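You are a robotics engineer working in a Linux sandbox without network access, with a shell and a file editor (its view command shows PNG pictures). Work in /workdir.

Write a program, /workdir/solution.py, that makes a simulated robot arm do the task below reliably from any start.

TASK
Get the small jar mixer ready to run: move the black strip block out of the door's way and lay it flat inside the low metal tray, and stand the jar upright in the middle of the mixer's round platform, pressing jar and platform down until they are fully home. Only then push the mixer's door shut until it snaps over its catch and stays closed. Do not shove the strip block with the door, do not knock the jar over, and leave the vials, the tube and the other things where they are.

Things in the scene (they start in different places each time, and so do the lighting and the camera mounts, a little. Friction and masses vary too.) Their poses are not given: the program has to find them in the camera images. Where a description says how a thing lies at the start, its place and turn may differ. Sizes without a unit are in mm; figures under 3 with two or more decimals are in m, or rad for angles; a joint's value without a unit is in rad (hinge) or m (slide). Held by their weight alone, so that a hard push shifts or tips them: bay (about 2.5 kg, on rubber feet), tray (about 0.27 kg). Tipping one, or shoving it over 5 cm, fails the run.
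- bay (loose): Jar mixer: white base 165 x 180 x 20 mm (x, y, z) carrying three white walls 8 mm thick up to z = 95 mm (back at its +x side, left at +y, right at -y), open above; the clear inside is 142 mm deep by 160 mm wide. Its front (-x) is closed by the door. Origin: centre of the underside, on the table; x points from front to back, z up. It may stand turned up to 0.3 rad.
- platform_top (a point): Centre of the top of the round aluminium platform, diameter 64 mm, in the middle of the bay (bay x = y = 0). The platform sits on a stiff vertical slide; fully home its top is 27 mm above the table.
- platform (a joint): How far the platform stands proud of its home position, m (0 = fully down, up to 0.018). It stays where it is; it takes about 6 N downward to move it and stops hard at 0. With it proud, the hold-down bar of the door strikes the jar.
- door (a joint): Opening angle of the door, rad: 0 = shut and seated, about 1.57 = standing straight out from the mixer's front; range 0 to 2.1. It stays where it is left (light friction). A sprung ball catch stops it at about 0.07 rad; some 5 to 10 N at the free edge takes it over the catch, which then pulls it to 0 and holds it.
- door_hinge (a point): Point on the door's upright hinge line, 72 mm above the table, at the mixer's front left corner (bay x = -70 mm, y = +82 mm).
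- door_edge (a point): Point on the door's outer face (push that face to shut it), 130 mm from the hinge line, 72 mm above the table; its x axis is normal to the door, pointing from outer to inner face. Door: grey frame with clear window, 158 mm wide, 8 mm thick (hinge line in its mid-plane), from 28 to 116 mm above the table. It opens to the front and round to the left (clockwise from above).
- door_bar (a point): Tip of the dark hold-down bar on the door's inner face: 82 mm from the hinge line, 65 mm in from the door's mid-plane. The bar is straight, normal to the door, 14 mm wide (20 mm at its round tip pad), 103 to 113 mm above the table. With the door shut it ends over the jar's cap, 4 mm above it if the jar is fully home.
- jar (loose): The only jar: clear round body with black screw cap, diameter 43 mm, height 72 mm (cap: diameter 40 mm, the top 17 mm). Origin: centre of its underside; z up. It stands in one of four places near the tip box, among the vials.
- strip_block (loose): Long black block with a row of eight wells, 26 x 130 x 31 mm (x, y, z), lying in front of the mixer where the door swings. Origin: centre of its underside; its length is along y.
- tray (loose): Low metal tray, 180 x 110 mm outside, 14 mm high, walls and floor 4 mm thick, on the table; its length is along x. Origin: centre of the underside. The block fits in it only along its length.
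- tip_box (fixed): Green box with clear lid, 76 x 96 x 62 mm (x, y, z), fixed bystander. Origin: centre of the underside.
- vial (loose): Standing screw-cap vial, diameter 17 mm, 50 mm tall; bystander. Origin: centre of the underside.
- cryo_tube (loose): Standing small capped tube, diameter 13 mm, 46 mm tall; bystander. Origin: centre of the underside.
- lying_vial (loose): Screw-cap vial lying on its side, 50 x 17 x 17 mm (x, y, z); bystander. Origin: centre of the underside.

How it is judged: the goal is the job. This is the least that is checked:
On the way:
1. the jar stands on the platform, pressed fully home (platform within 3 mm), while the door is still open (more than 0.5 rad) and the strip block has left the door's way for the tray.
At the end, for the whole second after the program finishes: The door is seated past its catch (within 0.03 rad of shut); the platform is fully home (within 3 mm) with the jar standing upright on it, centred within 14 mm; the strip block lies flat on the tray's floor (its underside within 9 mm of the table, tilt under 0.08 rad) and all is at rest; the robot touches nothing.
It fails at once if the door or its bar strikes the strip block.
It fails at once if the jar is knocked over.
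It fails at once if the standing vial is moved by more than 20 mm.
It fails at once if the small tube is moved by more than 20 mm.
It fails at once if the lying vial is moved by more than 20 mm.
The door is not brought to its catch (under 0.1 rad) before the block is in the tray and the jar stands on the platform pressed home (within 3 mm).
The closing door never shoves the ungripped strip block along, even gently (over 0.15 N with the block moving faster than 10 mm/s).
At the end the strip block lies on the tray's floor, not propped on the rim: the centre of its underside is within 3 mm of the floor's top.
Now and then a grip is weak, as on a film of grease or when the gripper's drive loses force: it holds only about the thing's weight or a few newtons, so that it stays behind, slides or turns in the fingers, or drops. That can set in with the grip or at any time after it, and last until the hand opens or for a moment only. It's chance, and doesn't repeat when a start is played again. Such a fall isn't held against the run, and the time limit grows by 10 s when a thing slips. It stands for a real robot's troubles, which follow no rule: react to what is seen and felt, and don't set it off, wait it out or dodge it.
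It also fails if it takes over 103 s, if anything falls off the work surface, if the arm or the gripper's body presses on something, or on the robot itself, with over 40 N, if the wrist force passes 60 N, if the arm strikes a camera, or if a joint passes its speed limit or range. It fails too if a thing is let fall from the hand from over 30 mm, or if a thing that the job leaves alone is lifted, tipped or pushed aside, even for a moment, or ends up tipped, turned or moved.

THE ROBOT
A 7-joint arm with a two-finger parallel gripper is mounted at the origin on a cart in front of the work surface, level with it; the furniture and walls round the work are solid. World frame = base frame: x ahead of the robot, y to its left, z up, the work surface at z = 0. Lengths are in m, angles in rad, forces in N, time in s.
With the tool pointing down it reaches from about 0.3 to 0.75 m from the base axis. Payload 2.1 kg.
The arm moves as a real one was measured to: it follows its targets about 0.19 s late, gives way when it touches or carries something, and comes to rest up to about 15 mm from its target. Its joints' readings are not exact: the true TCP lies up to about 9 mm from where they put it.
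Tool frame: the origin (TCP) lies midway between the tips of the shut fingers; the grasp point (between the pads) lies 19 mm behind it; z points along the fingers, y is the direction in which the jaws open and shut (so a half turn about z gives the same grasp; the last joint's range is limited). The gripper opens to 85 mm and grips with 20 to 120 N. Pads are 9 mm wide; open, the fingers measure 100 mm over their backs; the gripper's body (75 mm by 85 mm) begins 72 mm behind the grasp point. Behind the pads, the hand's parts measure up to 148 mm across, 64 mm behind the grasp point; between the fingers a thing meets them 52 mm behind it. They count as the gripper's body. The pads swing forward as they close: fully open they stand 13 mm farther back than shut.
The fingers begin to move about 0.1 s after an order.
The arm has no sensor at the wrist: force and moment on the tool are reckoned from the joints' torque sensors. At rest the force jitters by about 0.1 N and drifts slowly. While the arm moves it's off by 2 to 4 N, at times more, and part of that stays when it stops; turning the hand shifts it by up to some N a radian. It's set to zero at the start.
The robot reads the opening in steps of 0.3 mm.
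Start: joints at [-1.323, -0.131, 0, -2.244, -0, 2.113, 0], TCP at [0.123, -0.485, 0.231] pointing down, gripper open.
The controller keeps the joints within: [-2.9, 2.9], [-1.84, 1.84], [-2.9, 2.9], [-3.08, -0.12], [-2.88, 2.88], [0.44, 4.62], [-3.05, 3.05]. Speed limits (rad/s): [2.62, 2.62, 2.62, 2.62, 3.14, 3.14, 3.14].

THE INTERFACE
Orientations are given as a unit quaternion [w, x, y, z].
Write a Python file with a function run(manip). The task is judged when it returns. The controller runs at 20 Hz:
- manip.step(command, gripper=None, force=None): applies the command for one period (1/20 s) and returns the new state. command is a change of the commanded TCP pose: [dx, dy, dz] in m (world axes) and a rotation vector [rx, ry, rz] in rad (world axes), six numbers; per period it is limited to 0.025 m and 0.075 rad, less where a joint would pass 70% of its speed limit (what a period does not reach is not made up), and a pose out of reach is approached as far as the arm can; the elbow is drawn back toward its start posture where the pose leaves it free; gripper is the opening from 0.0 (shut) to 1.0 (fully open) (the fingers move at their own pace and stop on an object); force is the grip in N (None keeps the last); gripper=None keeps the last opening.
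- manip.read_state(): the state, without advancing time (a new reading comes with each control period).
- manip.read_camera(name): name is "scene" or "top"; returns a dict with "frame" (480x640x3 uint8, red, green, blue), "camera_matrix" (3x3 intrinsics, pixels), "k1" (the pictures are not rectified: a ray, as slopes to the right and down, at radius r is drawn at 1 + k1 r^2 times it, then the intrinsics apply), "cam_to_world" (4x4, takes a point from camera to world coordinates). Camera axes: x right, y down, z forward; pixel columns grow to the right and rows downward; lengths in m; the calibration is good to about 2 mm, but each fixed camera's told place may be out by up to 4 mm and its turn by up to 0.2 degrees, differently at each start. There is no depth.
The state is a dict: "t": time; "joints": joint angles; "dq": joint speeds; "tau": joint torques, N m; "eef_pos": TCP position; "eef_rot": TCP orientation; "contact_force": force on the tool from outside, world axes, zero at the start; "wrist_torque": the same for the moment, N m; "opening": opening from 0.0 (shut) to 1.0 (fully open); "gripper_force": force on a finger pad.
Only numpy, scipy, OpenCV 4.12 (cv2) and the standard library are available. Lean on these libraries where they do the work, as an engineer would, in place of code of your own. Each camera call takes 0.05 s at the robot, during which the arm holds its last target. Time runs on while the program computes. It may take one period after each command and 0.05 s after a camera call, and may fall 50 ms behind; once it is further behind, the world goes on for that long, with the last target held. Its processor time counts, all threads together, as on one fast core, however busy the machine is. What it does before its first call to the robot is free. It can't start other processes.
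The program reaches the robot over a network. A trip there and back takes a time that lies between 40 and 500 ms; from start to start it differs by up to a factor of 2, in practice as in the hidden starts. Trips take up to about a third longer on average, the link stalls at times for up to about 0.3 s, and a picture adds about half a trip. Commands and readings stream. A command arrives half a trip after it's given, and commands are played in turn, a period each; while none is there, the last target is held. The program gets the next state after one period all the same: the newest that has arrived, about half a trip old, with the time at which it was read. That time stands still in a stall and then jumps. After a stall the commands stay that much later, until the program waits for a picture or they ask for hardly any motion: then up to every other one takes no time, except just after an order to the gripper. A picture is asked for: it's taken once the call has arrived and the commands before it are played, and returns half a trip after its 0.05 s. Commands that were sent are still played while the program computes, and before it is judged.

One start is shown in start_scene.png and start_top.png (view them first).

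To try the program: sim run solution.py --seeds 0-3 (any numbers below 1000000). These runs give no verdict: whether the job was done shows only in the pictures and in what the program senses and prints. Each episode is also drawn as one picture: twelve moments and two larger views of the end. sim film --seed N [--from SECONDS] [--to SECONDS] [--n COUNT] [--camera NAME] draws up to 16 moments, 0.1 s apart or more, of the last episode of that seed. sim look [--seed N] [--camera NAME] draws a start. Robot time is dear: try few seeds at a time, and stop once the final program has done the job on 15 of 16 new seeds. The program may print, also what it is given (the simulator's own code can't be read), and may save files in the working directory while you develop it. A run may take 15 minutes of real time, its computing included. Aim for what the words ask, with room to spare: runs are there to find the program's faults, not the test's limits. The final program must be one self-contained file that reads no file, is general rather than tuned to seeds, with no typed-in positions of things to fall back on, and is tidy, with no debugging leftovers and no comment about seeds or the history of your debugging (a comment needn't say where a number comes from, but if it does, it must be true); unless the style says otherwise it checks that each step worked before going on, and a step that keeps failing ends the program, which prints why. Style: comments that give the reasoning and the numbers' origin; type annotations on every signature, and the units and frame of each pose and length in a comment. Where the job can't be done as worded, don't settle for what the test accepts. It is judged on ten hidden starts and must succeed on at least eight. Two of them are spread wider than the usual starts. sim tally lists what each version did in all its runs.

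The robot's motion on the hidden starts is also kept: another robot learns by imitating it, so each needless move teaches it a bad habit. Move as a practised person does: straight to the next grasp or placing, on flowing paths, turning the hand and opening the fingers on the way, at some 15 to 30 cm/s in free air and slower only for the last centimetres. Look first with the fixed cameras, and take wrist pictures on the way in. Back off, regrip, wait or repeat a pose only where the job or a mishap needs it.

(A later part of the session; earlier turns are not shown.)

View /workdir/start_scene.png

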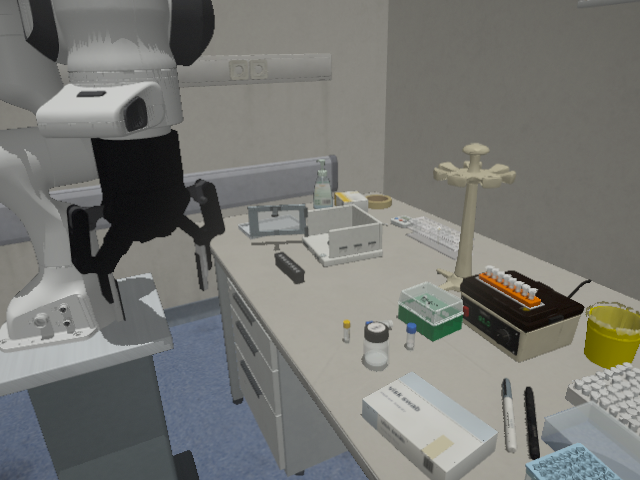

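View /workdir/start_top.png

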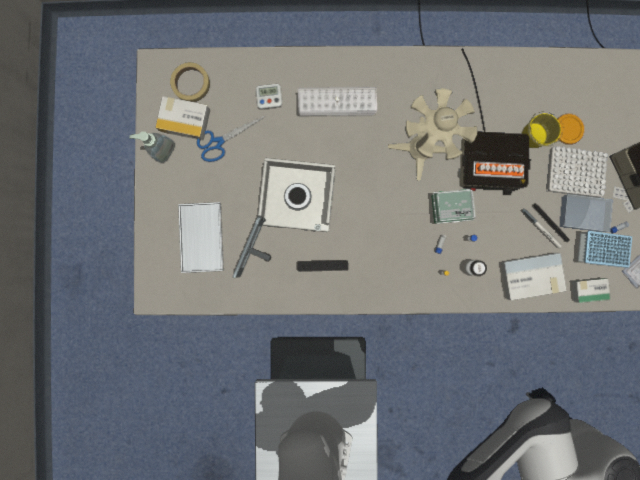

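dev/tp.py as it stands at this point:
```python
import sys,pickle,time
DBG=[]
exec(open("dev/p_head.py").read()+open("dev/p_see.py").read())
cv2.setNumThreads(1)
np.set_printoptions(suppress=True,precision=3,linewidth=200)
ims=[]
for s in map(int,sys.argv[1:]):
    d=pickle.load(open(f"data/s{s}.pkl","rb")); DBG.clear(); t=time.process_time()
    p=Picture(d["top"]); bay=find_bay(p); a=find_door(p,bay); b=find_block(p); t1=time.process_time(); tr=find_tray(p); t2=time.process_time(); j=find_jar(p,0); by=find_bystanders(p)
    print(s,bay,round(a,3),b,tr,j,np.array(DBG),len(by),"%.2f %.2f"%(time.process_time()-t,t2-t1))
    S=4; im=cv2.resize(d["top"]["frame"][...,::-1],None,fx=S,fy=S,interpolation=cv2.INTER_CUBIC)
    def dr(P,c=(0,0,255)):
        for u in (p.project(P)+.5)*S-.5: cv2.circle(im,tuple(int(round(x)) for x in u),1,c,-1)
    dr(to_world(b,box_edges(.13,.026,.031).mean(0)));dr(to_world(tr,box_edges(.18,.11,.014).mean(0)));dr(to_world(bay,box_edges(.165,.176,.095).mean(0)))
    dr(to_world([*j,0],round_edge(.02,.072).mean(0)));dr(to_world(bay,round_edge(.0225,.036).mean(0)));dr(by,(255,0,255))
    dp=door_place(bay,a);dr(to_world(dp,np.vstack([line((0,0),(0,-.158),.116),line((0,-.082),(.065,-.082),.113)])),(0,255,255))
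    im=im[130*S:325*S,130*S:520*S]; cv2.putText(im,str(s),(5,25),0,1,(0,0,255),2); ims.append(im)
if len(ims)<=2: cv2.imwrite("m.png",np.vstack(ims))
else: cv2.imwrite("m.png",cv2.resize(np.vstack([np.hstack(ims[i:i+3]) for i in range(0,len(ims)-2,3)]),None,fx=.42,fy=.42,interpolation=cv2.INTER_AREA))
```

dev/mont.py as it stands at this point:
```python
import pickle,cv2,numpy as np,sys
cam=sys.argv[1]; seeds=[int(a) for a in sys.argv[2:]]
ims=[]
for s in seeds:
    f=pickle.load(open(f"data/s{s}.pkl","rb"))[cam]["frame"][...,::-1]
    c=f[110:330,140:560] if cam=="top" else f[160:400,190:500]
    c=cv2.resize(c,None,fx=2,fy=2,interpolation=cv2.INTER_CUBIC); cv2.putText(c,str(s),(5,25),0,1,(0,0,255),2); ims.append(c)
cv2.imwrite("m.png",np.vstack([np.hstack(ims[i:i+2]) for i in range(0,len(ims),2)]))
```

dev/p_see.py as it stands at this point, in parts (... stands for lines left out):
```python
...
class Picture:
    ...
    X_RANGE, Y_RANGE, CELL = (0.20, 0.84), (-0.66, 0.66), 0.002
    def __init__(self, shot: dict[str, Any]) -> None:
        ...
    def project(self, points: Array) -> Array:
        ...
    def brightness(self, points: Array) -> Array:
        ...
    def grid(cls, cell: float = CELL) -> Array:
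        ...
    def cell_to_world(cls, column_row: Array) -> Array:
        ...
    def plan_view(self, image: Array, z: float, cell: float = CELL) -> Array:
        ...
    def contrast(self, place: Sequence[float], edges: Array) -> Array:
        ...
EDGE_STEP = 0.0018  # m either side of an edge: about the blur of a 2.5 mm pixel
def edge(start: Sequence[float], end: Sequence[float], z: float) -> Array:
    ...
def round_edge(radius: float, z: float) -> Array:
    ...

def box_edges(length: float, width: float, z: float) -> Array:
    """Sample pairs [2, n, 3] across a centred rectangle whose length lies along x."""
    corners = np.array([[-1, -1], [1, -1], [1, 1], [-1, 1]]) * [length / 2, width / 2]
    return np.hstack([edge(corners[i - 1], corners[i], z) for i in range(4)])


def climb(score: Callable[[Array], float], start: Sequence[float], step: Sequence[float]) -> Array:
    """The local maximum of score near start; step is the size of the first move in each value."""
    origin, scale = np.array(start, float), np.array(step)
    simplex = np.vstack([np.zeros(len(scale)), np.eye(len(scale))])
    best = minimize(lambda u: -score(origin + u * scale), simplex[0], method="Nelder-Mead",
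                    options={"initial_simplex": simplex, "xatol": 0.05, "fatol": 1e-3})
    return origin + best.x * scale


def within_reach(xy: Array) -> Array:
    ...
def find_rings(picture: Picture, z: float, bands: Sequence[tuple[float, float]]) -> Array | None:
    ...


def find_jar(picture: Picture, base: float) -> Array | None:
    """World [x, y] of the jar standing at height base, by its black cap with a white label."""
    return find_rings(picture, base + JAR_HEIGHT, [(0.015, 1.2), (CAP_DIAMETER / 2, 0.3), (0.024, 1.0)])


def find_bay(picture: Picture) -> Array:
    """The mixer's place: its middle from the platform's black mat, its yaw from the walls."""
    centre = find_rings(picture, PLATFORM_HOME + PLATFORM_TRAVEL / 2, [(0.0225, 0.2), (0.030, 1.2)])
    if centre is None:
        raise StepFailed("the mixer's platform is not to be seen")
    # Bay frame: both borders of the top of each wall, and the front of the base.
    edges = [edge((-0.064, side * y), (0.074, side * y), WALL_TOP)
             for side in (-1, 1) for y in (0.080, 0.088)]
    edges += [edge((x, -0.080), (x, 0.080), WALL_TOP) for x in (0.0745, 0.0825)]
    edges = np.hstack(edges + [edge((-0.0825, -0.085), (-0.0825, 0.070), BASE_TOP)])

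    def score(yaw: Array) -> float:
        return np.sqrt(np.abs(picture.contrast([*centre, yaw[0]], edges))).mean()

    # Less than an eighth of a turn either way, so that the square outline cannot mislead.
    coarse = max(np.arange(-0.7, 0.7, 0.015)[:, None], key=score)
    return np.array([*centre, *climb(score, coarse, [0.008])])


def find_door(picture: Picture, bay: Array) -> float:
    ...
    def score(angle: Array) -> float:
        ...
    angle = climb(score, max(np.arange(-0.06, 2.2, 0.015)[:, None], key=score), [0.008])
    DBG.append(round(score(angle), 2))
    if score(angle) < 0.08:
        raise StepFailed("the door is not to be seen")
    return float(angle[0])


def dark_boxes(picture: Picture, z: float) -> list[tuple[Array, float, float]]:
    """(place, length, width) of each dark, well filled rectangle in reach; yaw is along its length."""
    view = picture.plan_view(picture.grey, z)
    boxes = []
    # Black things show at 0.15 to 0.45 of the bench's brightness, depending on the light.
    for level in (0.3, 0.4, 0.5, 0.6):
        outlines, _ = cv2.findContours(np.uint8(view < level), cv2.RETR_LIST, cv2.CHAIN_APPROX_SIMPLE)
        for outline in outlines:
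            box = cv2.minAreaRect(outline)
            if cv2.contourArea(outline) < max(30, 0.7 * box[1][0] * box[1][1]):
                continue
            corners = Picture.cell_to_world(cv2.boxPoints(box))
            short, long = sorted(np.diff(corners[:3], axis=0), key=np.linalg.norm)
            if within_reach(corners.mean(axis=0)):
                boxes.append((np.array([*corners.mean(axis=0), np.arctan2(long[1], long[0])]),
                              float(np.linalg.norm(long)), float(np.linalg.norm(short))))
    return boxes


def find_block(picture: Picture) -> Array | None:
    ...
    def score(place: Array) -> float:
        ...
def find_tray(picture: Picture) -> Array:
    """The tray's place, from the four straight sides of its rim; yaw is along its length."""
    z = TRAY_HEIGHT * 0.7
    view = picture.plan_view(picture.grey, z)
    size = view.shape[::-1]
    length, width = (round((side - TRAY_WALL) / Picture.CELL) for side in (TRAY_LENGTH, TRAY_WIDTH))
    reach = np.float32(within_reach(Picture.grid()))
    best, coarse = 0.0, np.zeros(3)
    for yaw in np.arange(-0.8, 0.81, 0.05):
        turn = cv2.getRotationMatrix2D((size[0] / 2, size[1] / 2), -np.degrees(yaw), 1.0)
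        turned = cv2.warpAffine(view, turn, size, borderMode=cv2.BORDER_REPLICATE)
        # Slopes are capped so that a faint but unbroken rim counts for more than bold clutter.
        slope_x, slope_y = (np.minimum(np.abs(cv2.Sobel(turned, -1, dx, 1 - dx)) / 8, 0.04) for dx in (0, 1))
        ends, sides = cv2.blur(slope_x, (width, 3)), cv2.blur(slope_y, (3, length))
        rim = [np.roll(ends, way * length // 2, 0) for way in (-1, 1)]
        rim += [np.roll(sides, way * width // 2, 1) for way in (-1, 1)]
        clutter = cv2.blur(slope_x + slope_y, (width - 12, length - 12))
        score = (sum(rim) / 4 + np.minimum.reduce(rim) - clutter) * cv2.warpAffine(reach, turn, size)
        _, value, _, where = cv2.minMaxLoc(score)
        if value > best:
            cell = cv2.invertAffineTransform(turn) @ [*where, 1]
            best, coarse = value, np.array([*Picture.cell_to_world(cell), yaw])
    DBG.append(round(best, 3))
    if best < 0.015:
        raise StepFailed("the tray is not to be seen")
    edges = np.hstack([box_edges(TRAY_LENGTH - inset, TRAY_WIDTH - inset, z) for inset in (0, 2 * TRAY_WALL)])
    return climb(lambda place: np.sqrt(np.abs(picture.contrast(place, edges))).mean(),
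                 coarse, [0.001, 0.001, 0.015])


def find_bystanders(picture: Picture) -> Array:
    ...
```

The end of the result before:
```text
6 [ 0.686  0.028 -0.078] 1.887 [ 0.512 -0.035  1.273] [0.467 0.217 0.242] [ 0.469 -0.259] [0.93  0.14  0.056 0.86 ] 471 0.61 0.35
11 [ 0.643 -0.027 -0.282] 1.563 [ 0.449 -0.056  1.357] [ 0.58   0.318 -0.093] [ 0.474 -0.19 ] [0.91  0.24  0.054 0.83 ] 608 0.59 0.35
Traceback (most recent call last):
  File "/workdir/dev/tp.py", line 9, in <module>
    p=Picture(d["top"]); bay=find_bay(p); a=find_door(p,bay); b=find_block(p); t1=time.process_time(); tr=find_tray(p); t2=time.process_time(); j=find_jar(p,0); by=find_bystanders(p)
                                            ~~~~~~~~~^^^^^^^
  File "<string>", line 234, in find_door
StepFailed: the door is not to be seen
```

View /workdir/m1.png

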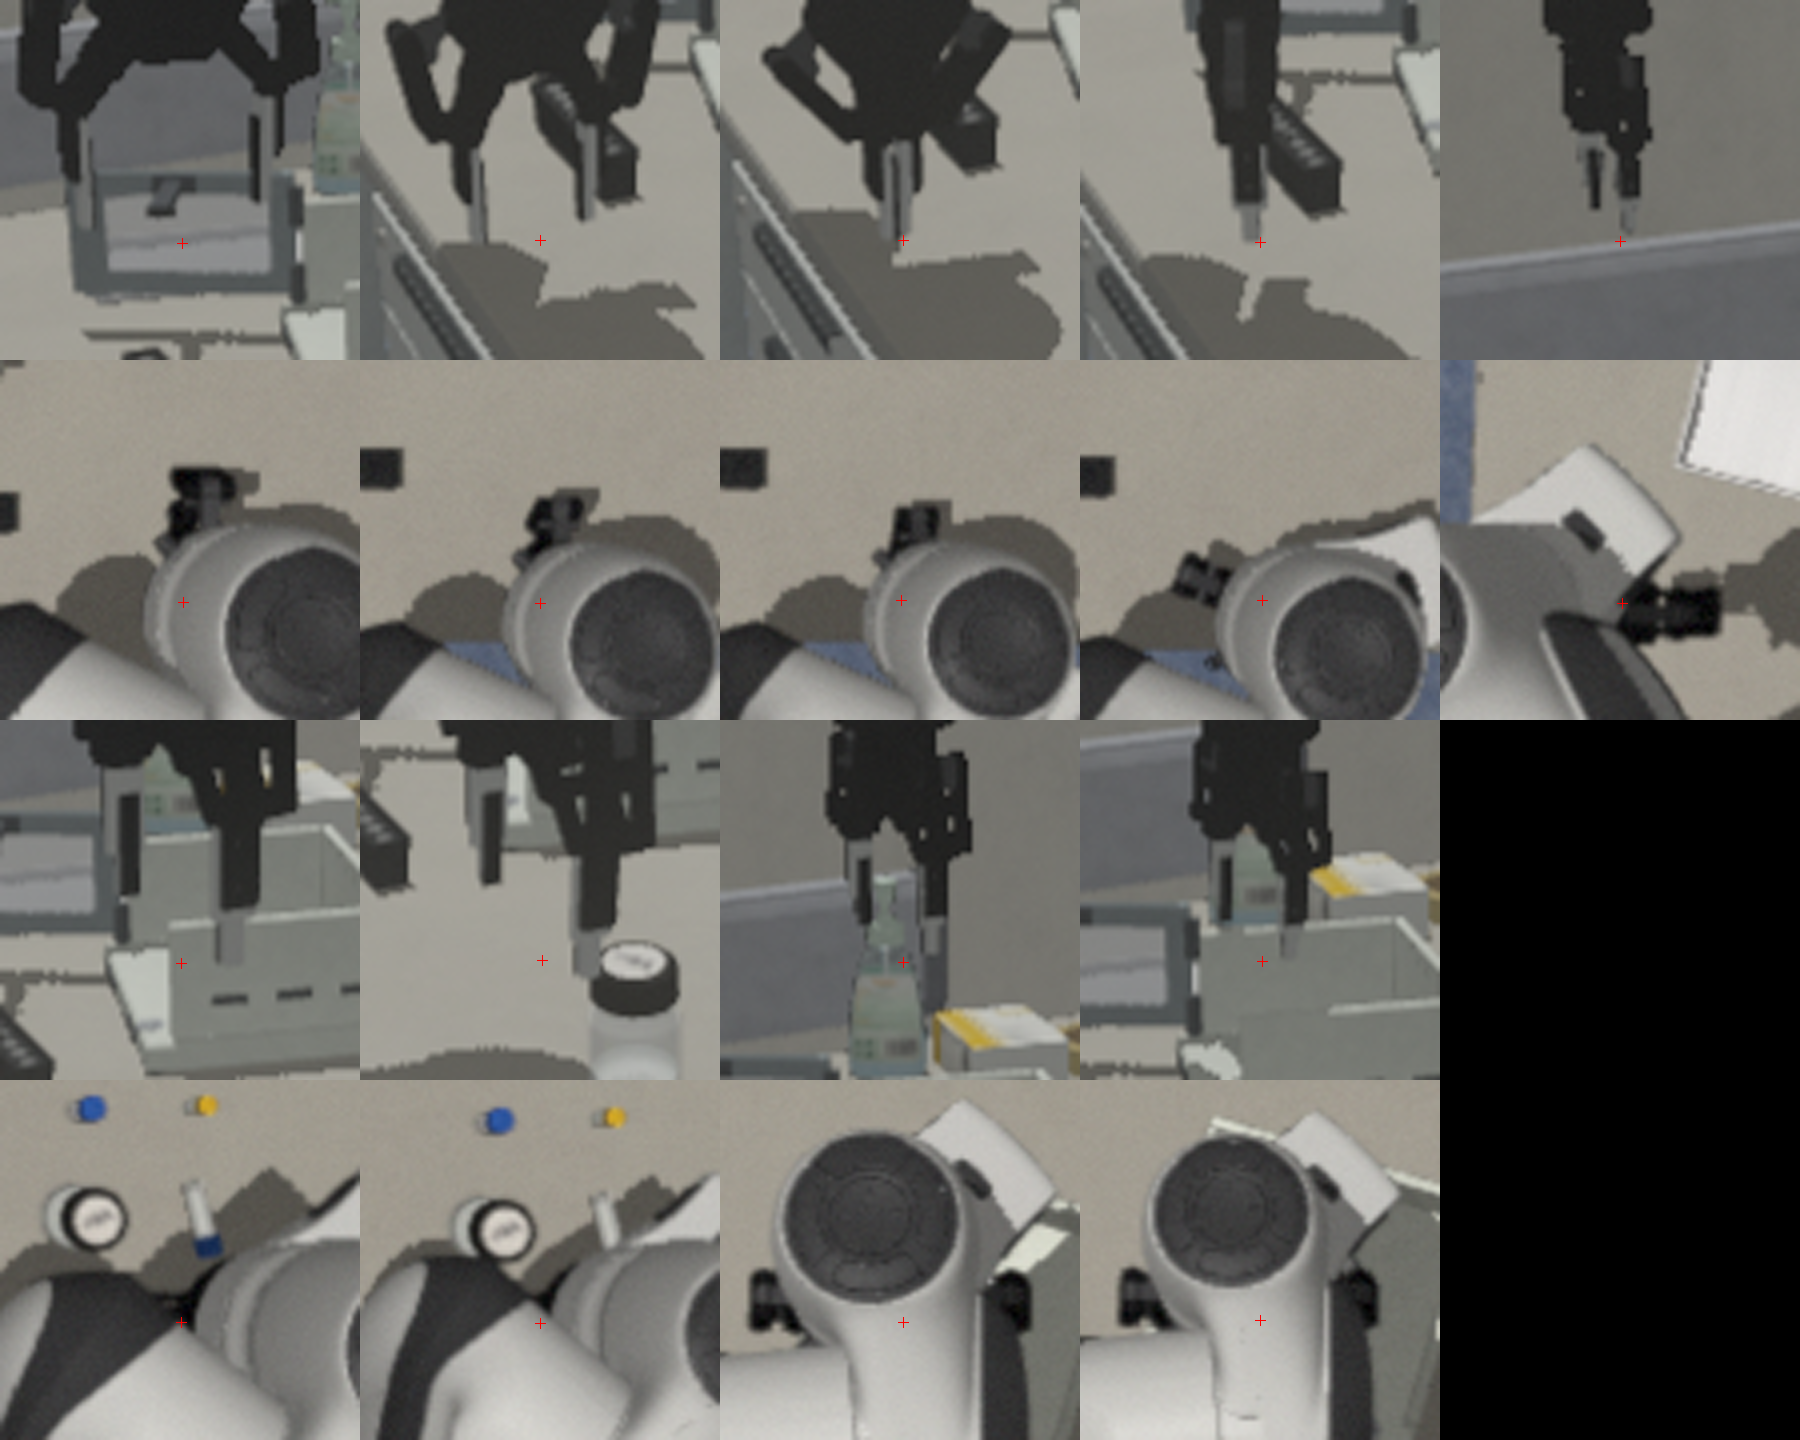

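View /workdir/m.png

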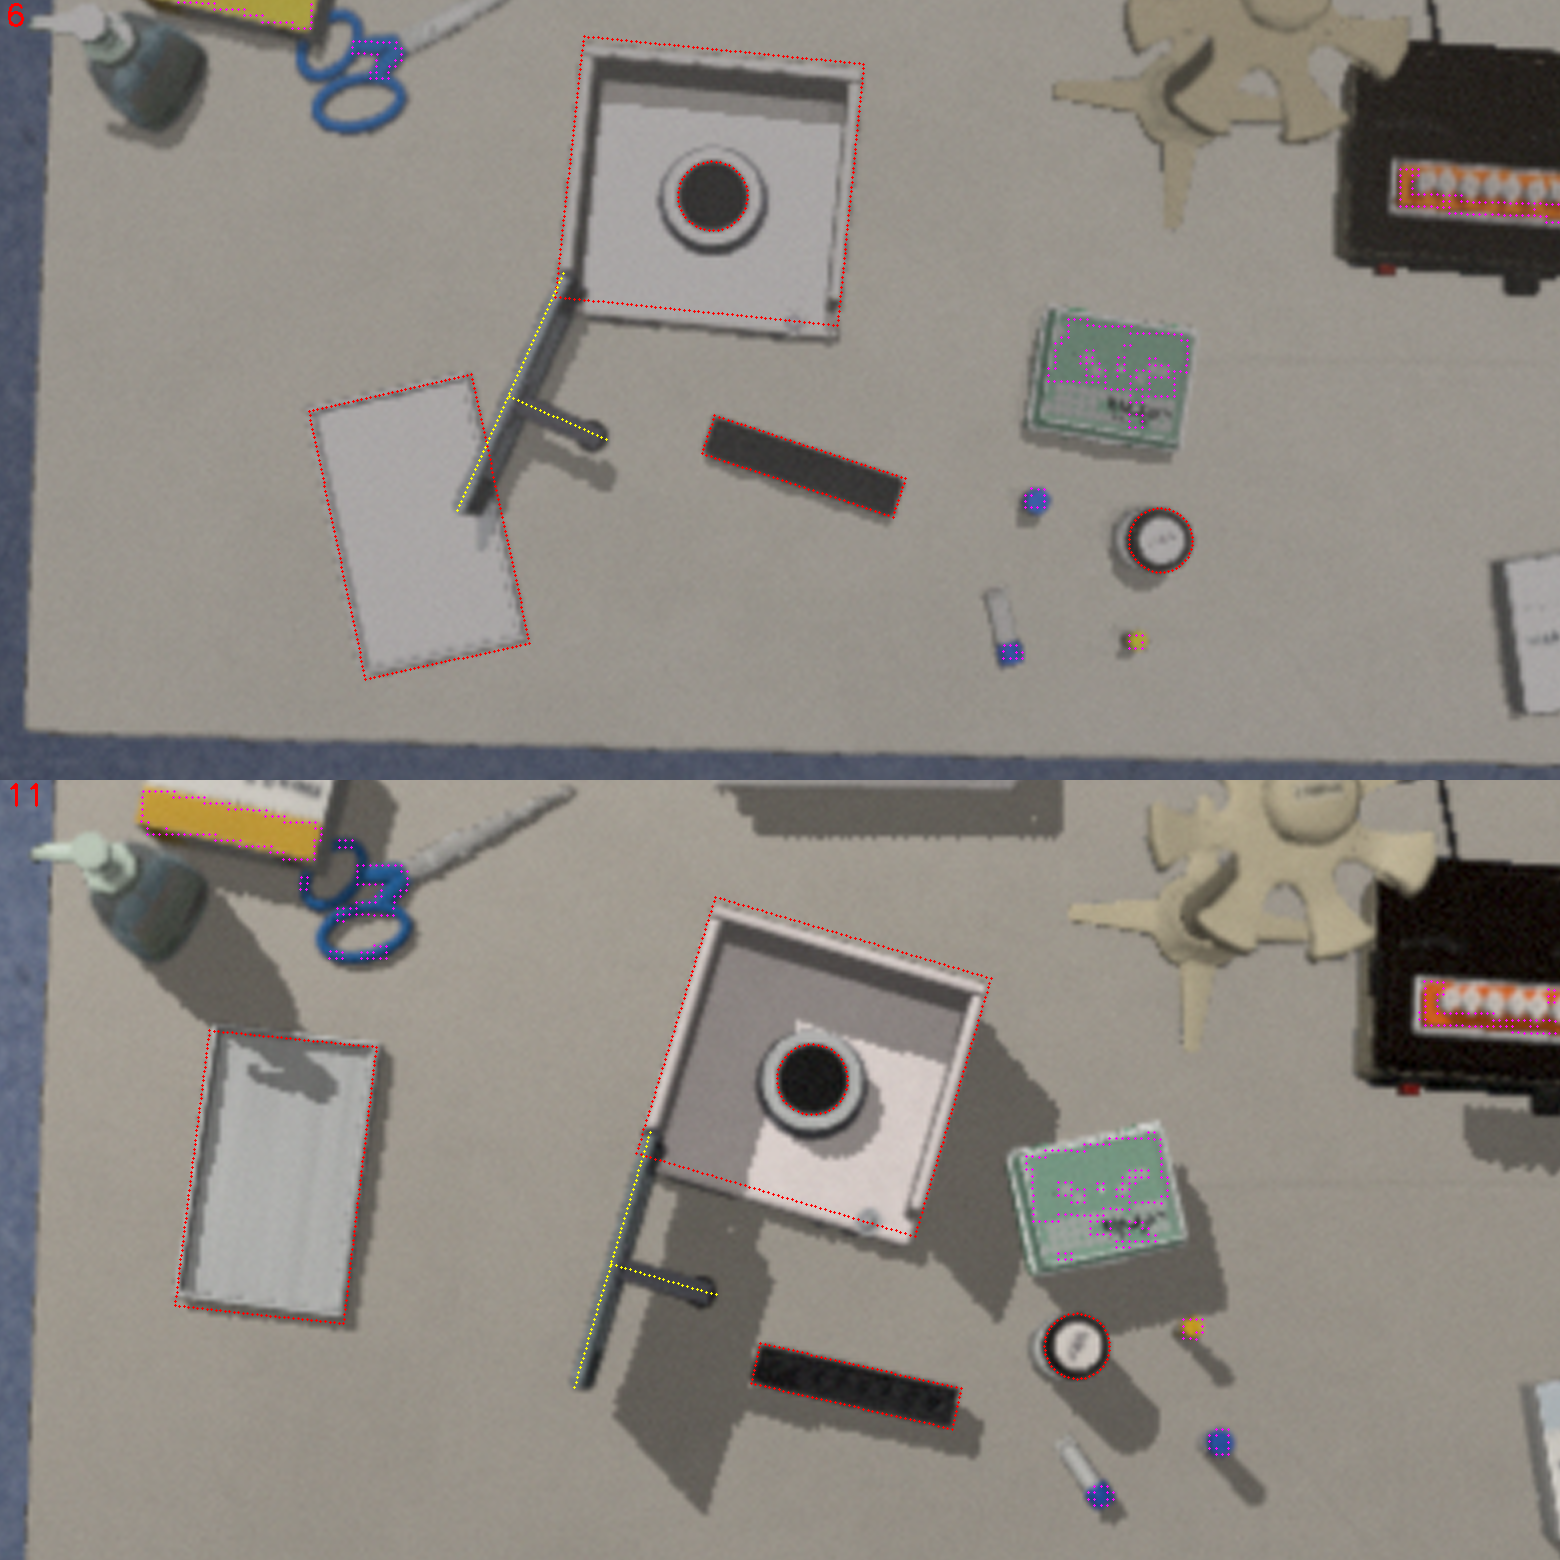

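```bash
cd /workdir; cat > dev/avg.py <<'E'
import sys,pickle,time
DBG=[]
exec(open("dev/p_head.py").read()+open("dev/p_see.py").read().replace("< 0.08","< -1"))
np.set_printoptions(suppress=True,precision=2,linewidth=200)
g=np.arange(-.11,.11,.0004);X,Y=np.meshgrid(-g,-g,indexing='ij')
A=[0,0,0,0]
for s in range(16):
    p=Picture(pickle.load(open(f"data/s{s}.pkl","rb"))["top"]); DBG.clear(); bay=find_bay(p);a=find_door(p,bay); print(s,bay,a,DBG)
    for i,z in enumerate((.095,.02)): A[i]+=p.brightness(to_world(bay,np.dstack([X,Y,X*0+z])))/16
    for i,z in enumerate((.116,.028)): A[i+2]+=p.brightness(to_world(door_place(bay,a),np.dstack([X,Y-.08,X*0+z])))/16
ims=[]
for a in A:
    im=cv2.cvtColor(np.uint8(np.clip(a*170,0,255)),cv2.COLOR_GRAY2BGR)
    for k in range(0,550,25):
        for l in range(0,550,25): im[k,l]=(0,0,255)
    im[275,:]=im[:,275]=(255,0,0); ims.append(im)
cv2.imwrite("m.png",cv2.resize(np.vstack([np.hstack(ims[:2]),np.hstack(ims[2:])]),None,fx=1.5,fy=1.5))
for nm,pr,ax in (("x95",A[0][:,200:350].mean(1),-g),("y95",A[0][150:380].mean(0),-g),("x20",A[1][:,150:200].mean(1),-g),("door",A[2][:,330:420].mean(1),-g),("bar",A[2][175:240].mean(0),-g-.08)):
    d=np.abs(np.gradient(pr)); from scipy.signal import find_peaks; k=find_peaks(d,height=.006)[0]; print(nm,ax[k]*1000,np.gradient(pr)[k]*10)
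E
python3 dev/avg.py
```

View /workdir/m.png

```text
0 [ 0.62  0.02 -0.32] 1.5949999999999998 [0.93, np.float32(0.06)]
1 [0.65 0.12 0.27] 1.6249999999999998 [0.93, np.float32(0.1)]
2 [ 0.64 -0.06 -0.24] 1.7459999999999998 [0.92, np.float32(0.19)]
3 [ 0.67 -0.05  0.06] 1.50925 [0.93, np.float32(0.19)]
4 [ 0.63  0.14 -0.29] 1.6164999999999998 [0.94, np.float32(0.09)]
5 [ 0.66 -0.02 -0.13] 1.523 [0.94, np.float32(0.11)]
6 [ 0.69  0.03 -0.08] 1.8875 [0.93, np.float32(0.14)]
7 [ 0.69  0.1  -0.19] 1.512 [0.94, np.float32(0.11)]
8 [0.64 0.12 0.18] 1.8644999999999998 [0.94, np.float32(0.11)]
9 [ 0.69 -0.05  0.17] 1.7369999999999999 [0.92, np.float32(0.13)]
10 [ 0.69 -0.03 -0.21] 1.7097499999999999 [0.94, np.float32(0.13)]
11 [ 0.64 -0.03 -0.28] 1.5632499999999998 [0.91, np.float32(0.24)]
12 [ 0.66  0.11 -0.19] 1.6359999999999997 [0.94, np.float32(0.17)]
13 [ 0.65 -0.07 -0.12] 1.5205 [0.93, np.float32(0.09)]
14 [0.71 0.09 0.2 ] 1.7677499999999997 [0.94, np.float32(0.15)]
15 [ 0.67  0.01 -0.27] 1.7362499999999998 [0.93, np.float32(0.12)]
x95 [ 78.   72.   57.2  12.  -28.4 -36.  -38.  -45.2 -89.2 -93.2] [ 0.29 -0.67  0.46 -0.28  0.22 -0.11 -0.13  0.25 -0.36  0.11]
y95 [ 95.2  87.2  80.8  73.6  60.8  17.2 -20.  -21.2 -36.8 -64.4 -76.  -80.8 -86.8] [-0.08  0.35 -0.48  0.23  0.06 -0.13  0.13  0.13  0.09 -0.09 -0.17  0.44 -0.42]
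x20 [ 94.4  88.   72.  -16.8 -82.4 -87.6] [ 0.18 -0.44  0.47  0.06 -0.53  0.33]
door [ 16.4  11.2   4.   -4.4 -12.8] [-0.1  -0.16  0.16  0.17  0.09]
bar [-18.  -21.6 -27.2 -75.6 -90.8] [-0.19 -0.14  0.12 -0.24  0.26]
```

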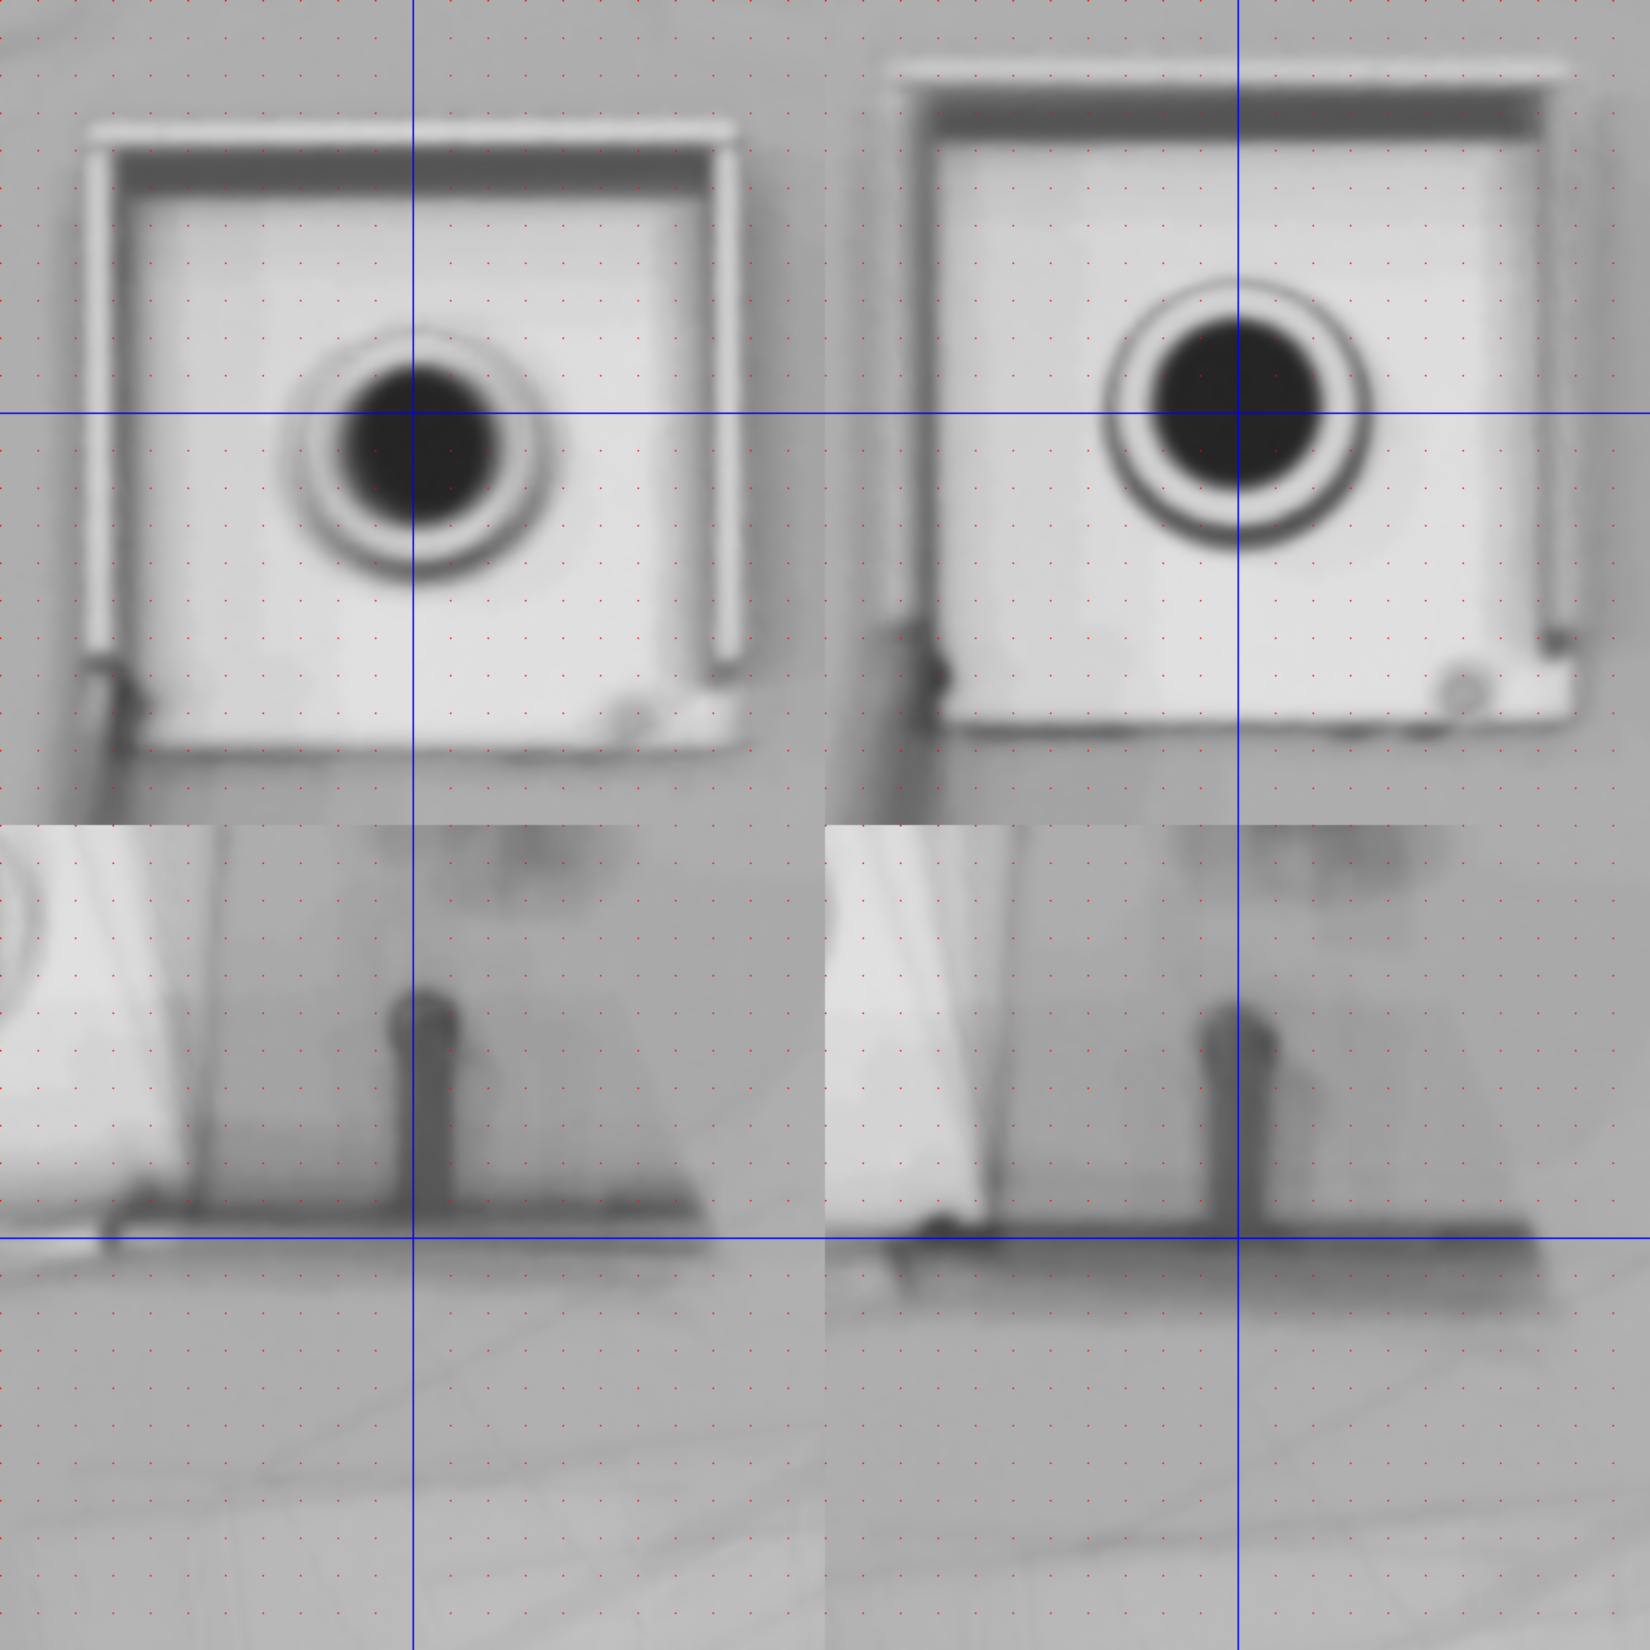

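```bash
cd /workdir; python3 - <<'E'
s=open("dev/p_see.py").read()
a=s.index("def find_bay"); b=s.index("def dark_boxes")
s=s[:a]+'''def wall_score(picture: Picture, bay: Sequence[float]) -> float:
    """How well the bright tops of the mixer's three walls show for the given place."""
    return float(np.tanh(-picture.contrast(bay, WALL_EDGES) / 0.3).mean())


def refit_bay(picture: Picture, bay: Sequence[float]) -> Array:
    """The mixer's place, from a guess that is good to a few mm."""
    return climb(lambda place: wall_score(picture, place), bay, [0.001, 0.001, 0.01])


def find_bay(picture: Picture) -> Array:
    """The mixer's place: its middle from the platform's black mat, its yaw from the walls."""
    centre = find_rings(picture, PLATFORM_HOME + PLATFORM_TRAVEL / 2, [(0.0225, 0.2), (0.030, 1.2)])
    if centre is None:
        raise StepFailed("the mixer's platform is not to be seen")
    # Less than an eighth of a turn either way, so that the square outline cannot mislead.
    places = [[*centre, yaw] for yaw in np.arange(-0.7, 0.7, 0.02)]
    bay = refit_bay(picture, max(places, key=lambda place: wall_score(picture, place)))
    DBG.extend([*(bay[:2] - centre) * 1000, wall_score(picture, bay)])
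    return bay


def find_door(picture: Picture, bay: Array) -> float:
    """The door's opening angle, from the dark outline of its leaf and bar."""
    # Door frame: the bar's sides and the far half of its round pad.
    pad = round_edge(0.010, BAR_TOP)
    bar = [edge((0.012, -BAR_AT - BAR_HALF), (0.046, -BAR_AT - BAR_HALF), BAR_TOP),
           edge((0.046, -BAR_AT + BAR_HALF), (0.012, -BAR_AT + BAR_HALF), BAR_TOP),
           pad[:, pad[0, :, 0] > 0] + [BAR_REACH - 0.009, -BAR_AT, 0]]
    # The outline of a face is its top border if it looks away from the camera, else its lowest.
    outlines = {
        inner_seen: np.hstack(bar + [
            edge((DOOR_HALF, -0.150), (DOOR_HALF, -0.020), DOOR_BOTTOM if inner_seen else DOOR_TOP),
            edge((-DOOR_HALF, -0.020), (-DOOR_HALF, -0.150), DOOR_TOP if inner_seen else DOOR_BOTTOM)])
        for inner_seen in (False, True)}

    def score(angle: Array) -> float:
        door = door_place(bay, angle[0])
        return picture.contrast(door, outlines[bool(to_local(door, picture.origin)[0] > 0)]).mean()

    angle = climb(score, max(np.arange(-0.06, 2.2, 0.015)[:, None], key=score), [0.008])
    DBG.append(round(score(angle), 2))
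    if score(angle) < 0.04:
        raise StepFailed("the door is not to be seen")
    return float(angle[0])


'''+s[b:]
s=s.replace('''def climb(''','''# Bay frame: both borders of the top of each wall.
WALL_EDGES = np.hstack([box_edges(0.126, 0.008, WALL_TOP) + [0.005, side * 0.084, 0] for side in (-1, 1)]
                       + [box_edges(0.008, 0.176, WALL_TOP) + [0.075, 0, 0]])


def climb(''')
s=s.replace('''    view = picture.plan_view(picture.grey, z)
    size = view.shape[::-1]
    length, width = (round((side - TRAY_WALL) / Picture.CELL) for side in (TRAY_LENGTH, TRAY_WIDTH))
    reach = np.float32(within_reach(Picture.grid()))
    best, coarse = 0.0, np.zeros(3)
    for yaw in np.arange(-0.8, 0.81, 0.05):''','''    view = picture.plan_view(picture.grey, z)
    size = view.shape[::-1]
    length, width = (round((side - TRAY_WALL) / Picture.CELL) for side in (TRAY_LENGTH, TRAY_WIDTH))
    reach = np.float32(within_reach(Picture.grid()))
    best, coarse = 0.0, np.zeros(3)
    for yaw in np.arange(-0.78, 0.79, 0.06):''')
open("dev/p_see.py","w").write(s)
E
python3 dev/tp.py $(seq 0 15)
```

View /workdir/m.png

```text
0 [ 0.621  0.018 -0.289] 1.849 [0.441 0.006 1.54 ] [ 0.571  0.268 -0.235] [ 0.451 -0.311] [ 0.93  -0.881 -0.712  0.662  0.11   0.066  0.86 ] 609 0.65 0.38
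1 [0.646 0.121 0.27 ] 1.636 [0.505 0.008 1.552] [0.464 0.403 0.144] [ 0.436 -0.214] [ 0.93   0.096 -0.416  0.772  0.16   0.058  0.87 ] 583 0.66 0.37
2 [ 0.642 -0.063 -0.245] 1.747 [ 0.452 -0.103  1.418] [0.504 0.241 0.083] [ 0.436 -0.331] [ 0.92  -0.975  0.229  0.721  0.23   0.06   0.83 ] 570 0.74 0.43
3 [ 0.672 -0.054  0.051] 1.509 [ 0.506 -0.144  1.388] [0.455 0.336 0.046] [ 0.5   -0.287] [ 0.93  -0.285  0.829  0.642  0.15   0.055  0.86 ] 562 0.74 0.43
4 [ 0.626  0.134 -0.25 ] 1.756 [0.446 0.1   1.339] [0.483 0.371 0.14 ] [ 0.461 -0.403] [ 0.94  -0.613 -1.171  0.543  0.14   0.051  0.81 ] 588 0.69 0.41
5 [ 0.66  -0.018 -0.133] 1.522 [ 0.481 -0.079  1.736] [0.487 0.386 0.234] [ 0.443 -0.292] [ 0.94  -0.658  0.43   0.648  0.16   0.052  0.83 ] 576 0.76 0.43
6 [ 0.686  0.028 -0.068] 1.912 [ 0.512 -0.035  1.273] [0.468 0.213 0.243] [ 0.469 -0.259] [ 0.93  -0.38  -0.59   0.428  0.19   0.057  0.86 ] 471 0.75 0.45
7 [ 0.686  0.094 -0.161] 1.624 [0.501 0.064 1.39 ] [ 0.536  0.335 -0.029] [ 0.391 -0.31 ] [ 0.94  -1.436 -1.056  0.621  0.2    0.061  0.83 ] 469 0.65 0.36
8 [0.636 0.117 0.176] 1.868 [0.48  0.015 1.727] [ 0.503  0.331 -0.157] [ 0.52  -0.385] [ 0.94  -0.322 -0.889  0.551  0.14   0.05   0.81 ] 507 0.76 0.44
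9 [ 0.692 -0.051  0.163] 1.779 [ 0.538 -0.136  1.696] [0.586 0.352 0.163] [ 0.441 -0.347] [ 0.92  -1.21   0.642  0.561  0.13   0.069  0.82 ] 571 0.74 0.42
10 [ 0.686 -0.032 -0.212] 1.712 [ 0.51  -0.055  1.63 ] [0.454 0.261 0.122] [ 0.366 -0.286] [ 0.94  -0.108 -0.096  0.695  0.17   0.058  0.87 ] 534 0.74 0.46
11 [ 0.642 -0.027 -0.276] 1.574 [ 0.449 -0.056  1.357] [ 0.581  0.317 -0.113] [ 0.474 -0.19 ] [ 0.91  -0.478 -0.005  0.74   0.27   0.055  0.83 ] 608 0.54 0.32
12 [ 0.657  0.108 -0.195] 1.645 [0.477 0.062 1.595] [ 0.474  0.401 -0.124] [ 0.482 -0.35 ] [ 0.94  -0.129 -0.873  0.664  0.23   0.064  0.88 ] 564 0.65 0.41
13 [ 0.651 -0.07  -0.145] 1.542 [ 0.472 -0.131  1.711] [ 0.543  0.255 -0.015] [ 0.494 -0.417] [ 0.93  -0.921  0.999  0.611  0.09   0.062  0.82 ] 509 0.70 0.41
14 [0.713 0.086 0.218] 1.773 [ 0.565 -0.011  1.834] [0.531 0.289 0.119] [ 0.515 -0.185] [ 0.94  -1.135 -0.78   0.685  0.23   0.058  0.81 ] 557 0.57 0.35
15 [ 0.67   0.009 -0.269] 1.743 [ 0.488 -0.018  1.58 ] [0.445 0.37  0.221] [ 0.473 -0.357] [ 0.93   0.321 -0.172  0.547  0.16   0.044  0.85 ] 492 0.49 0.29
```

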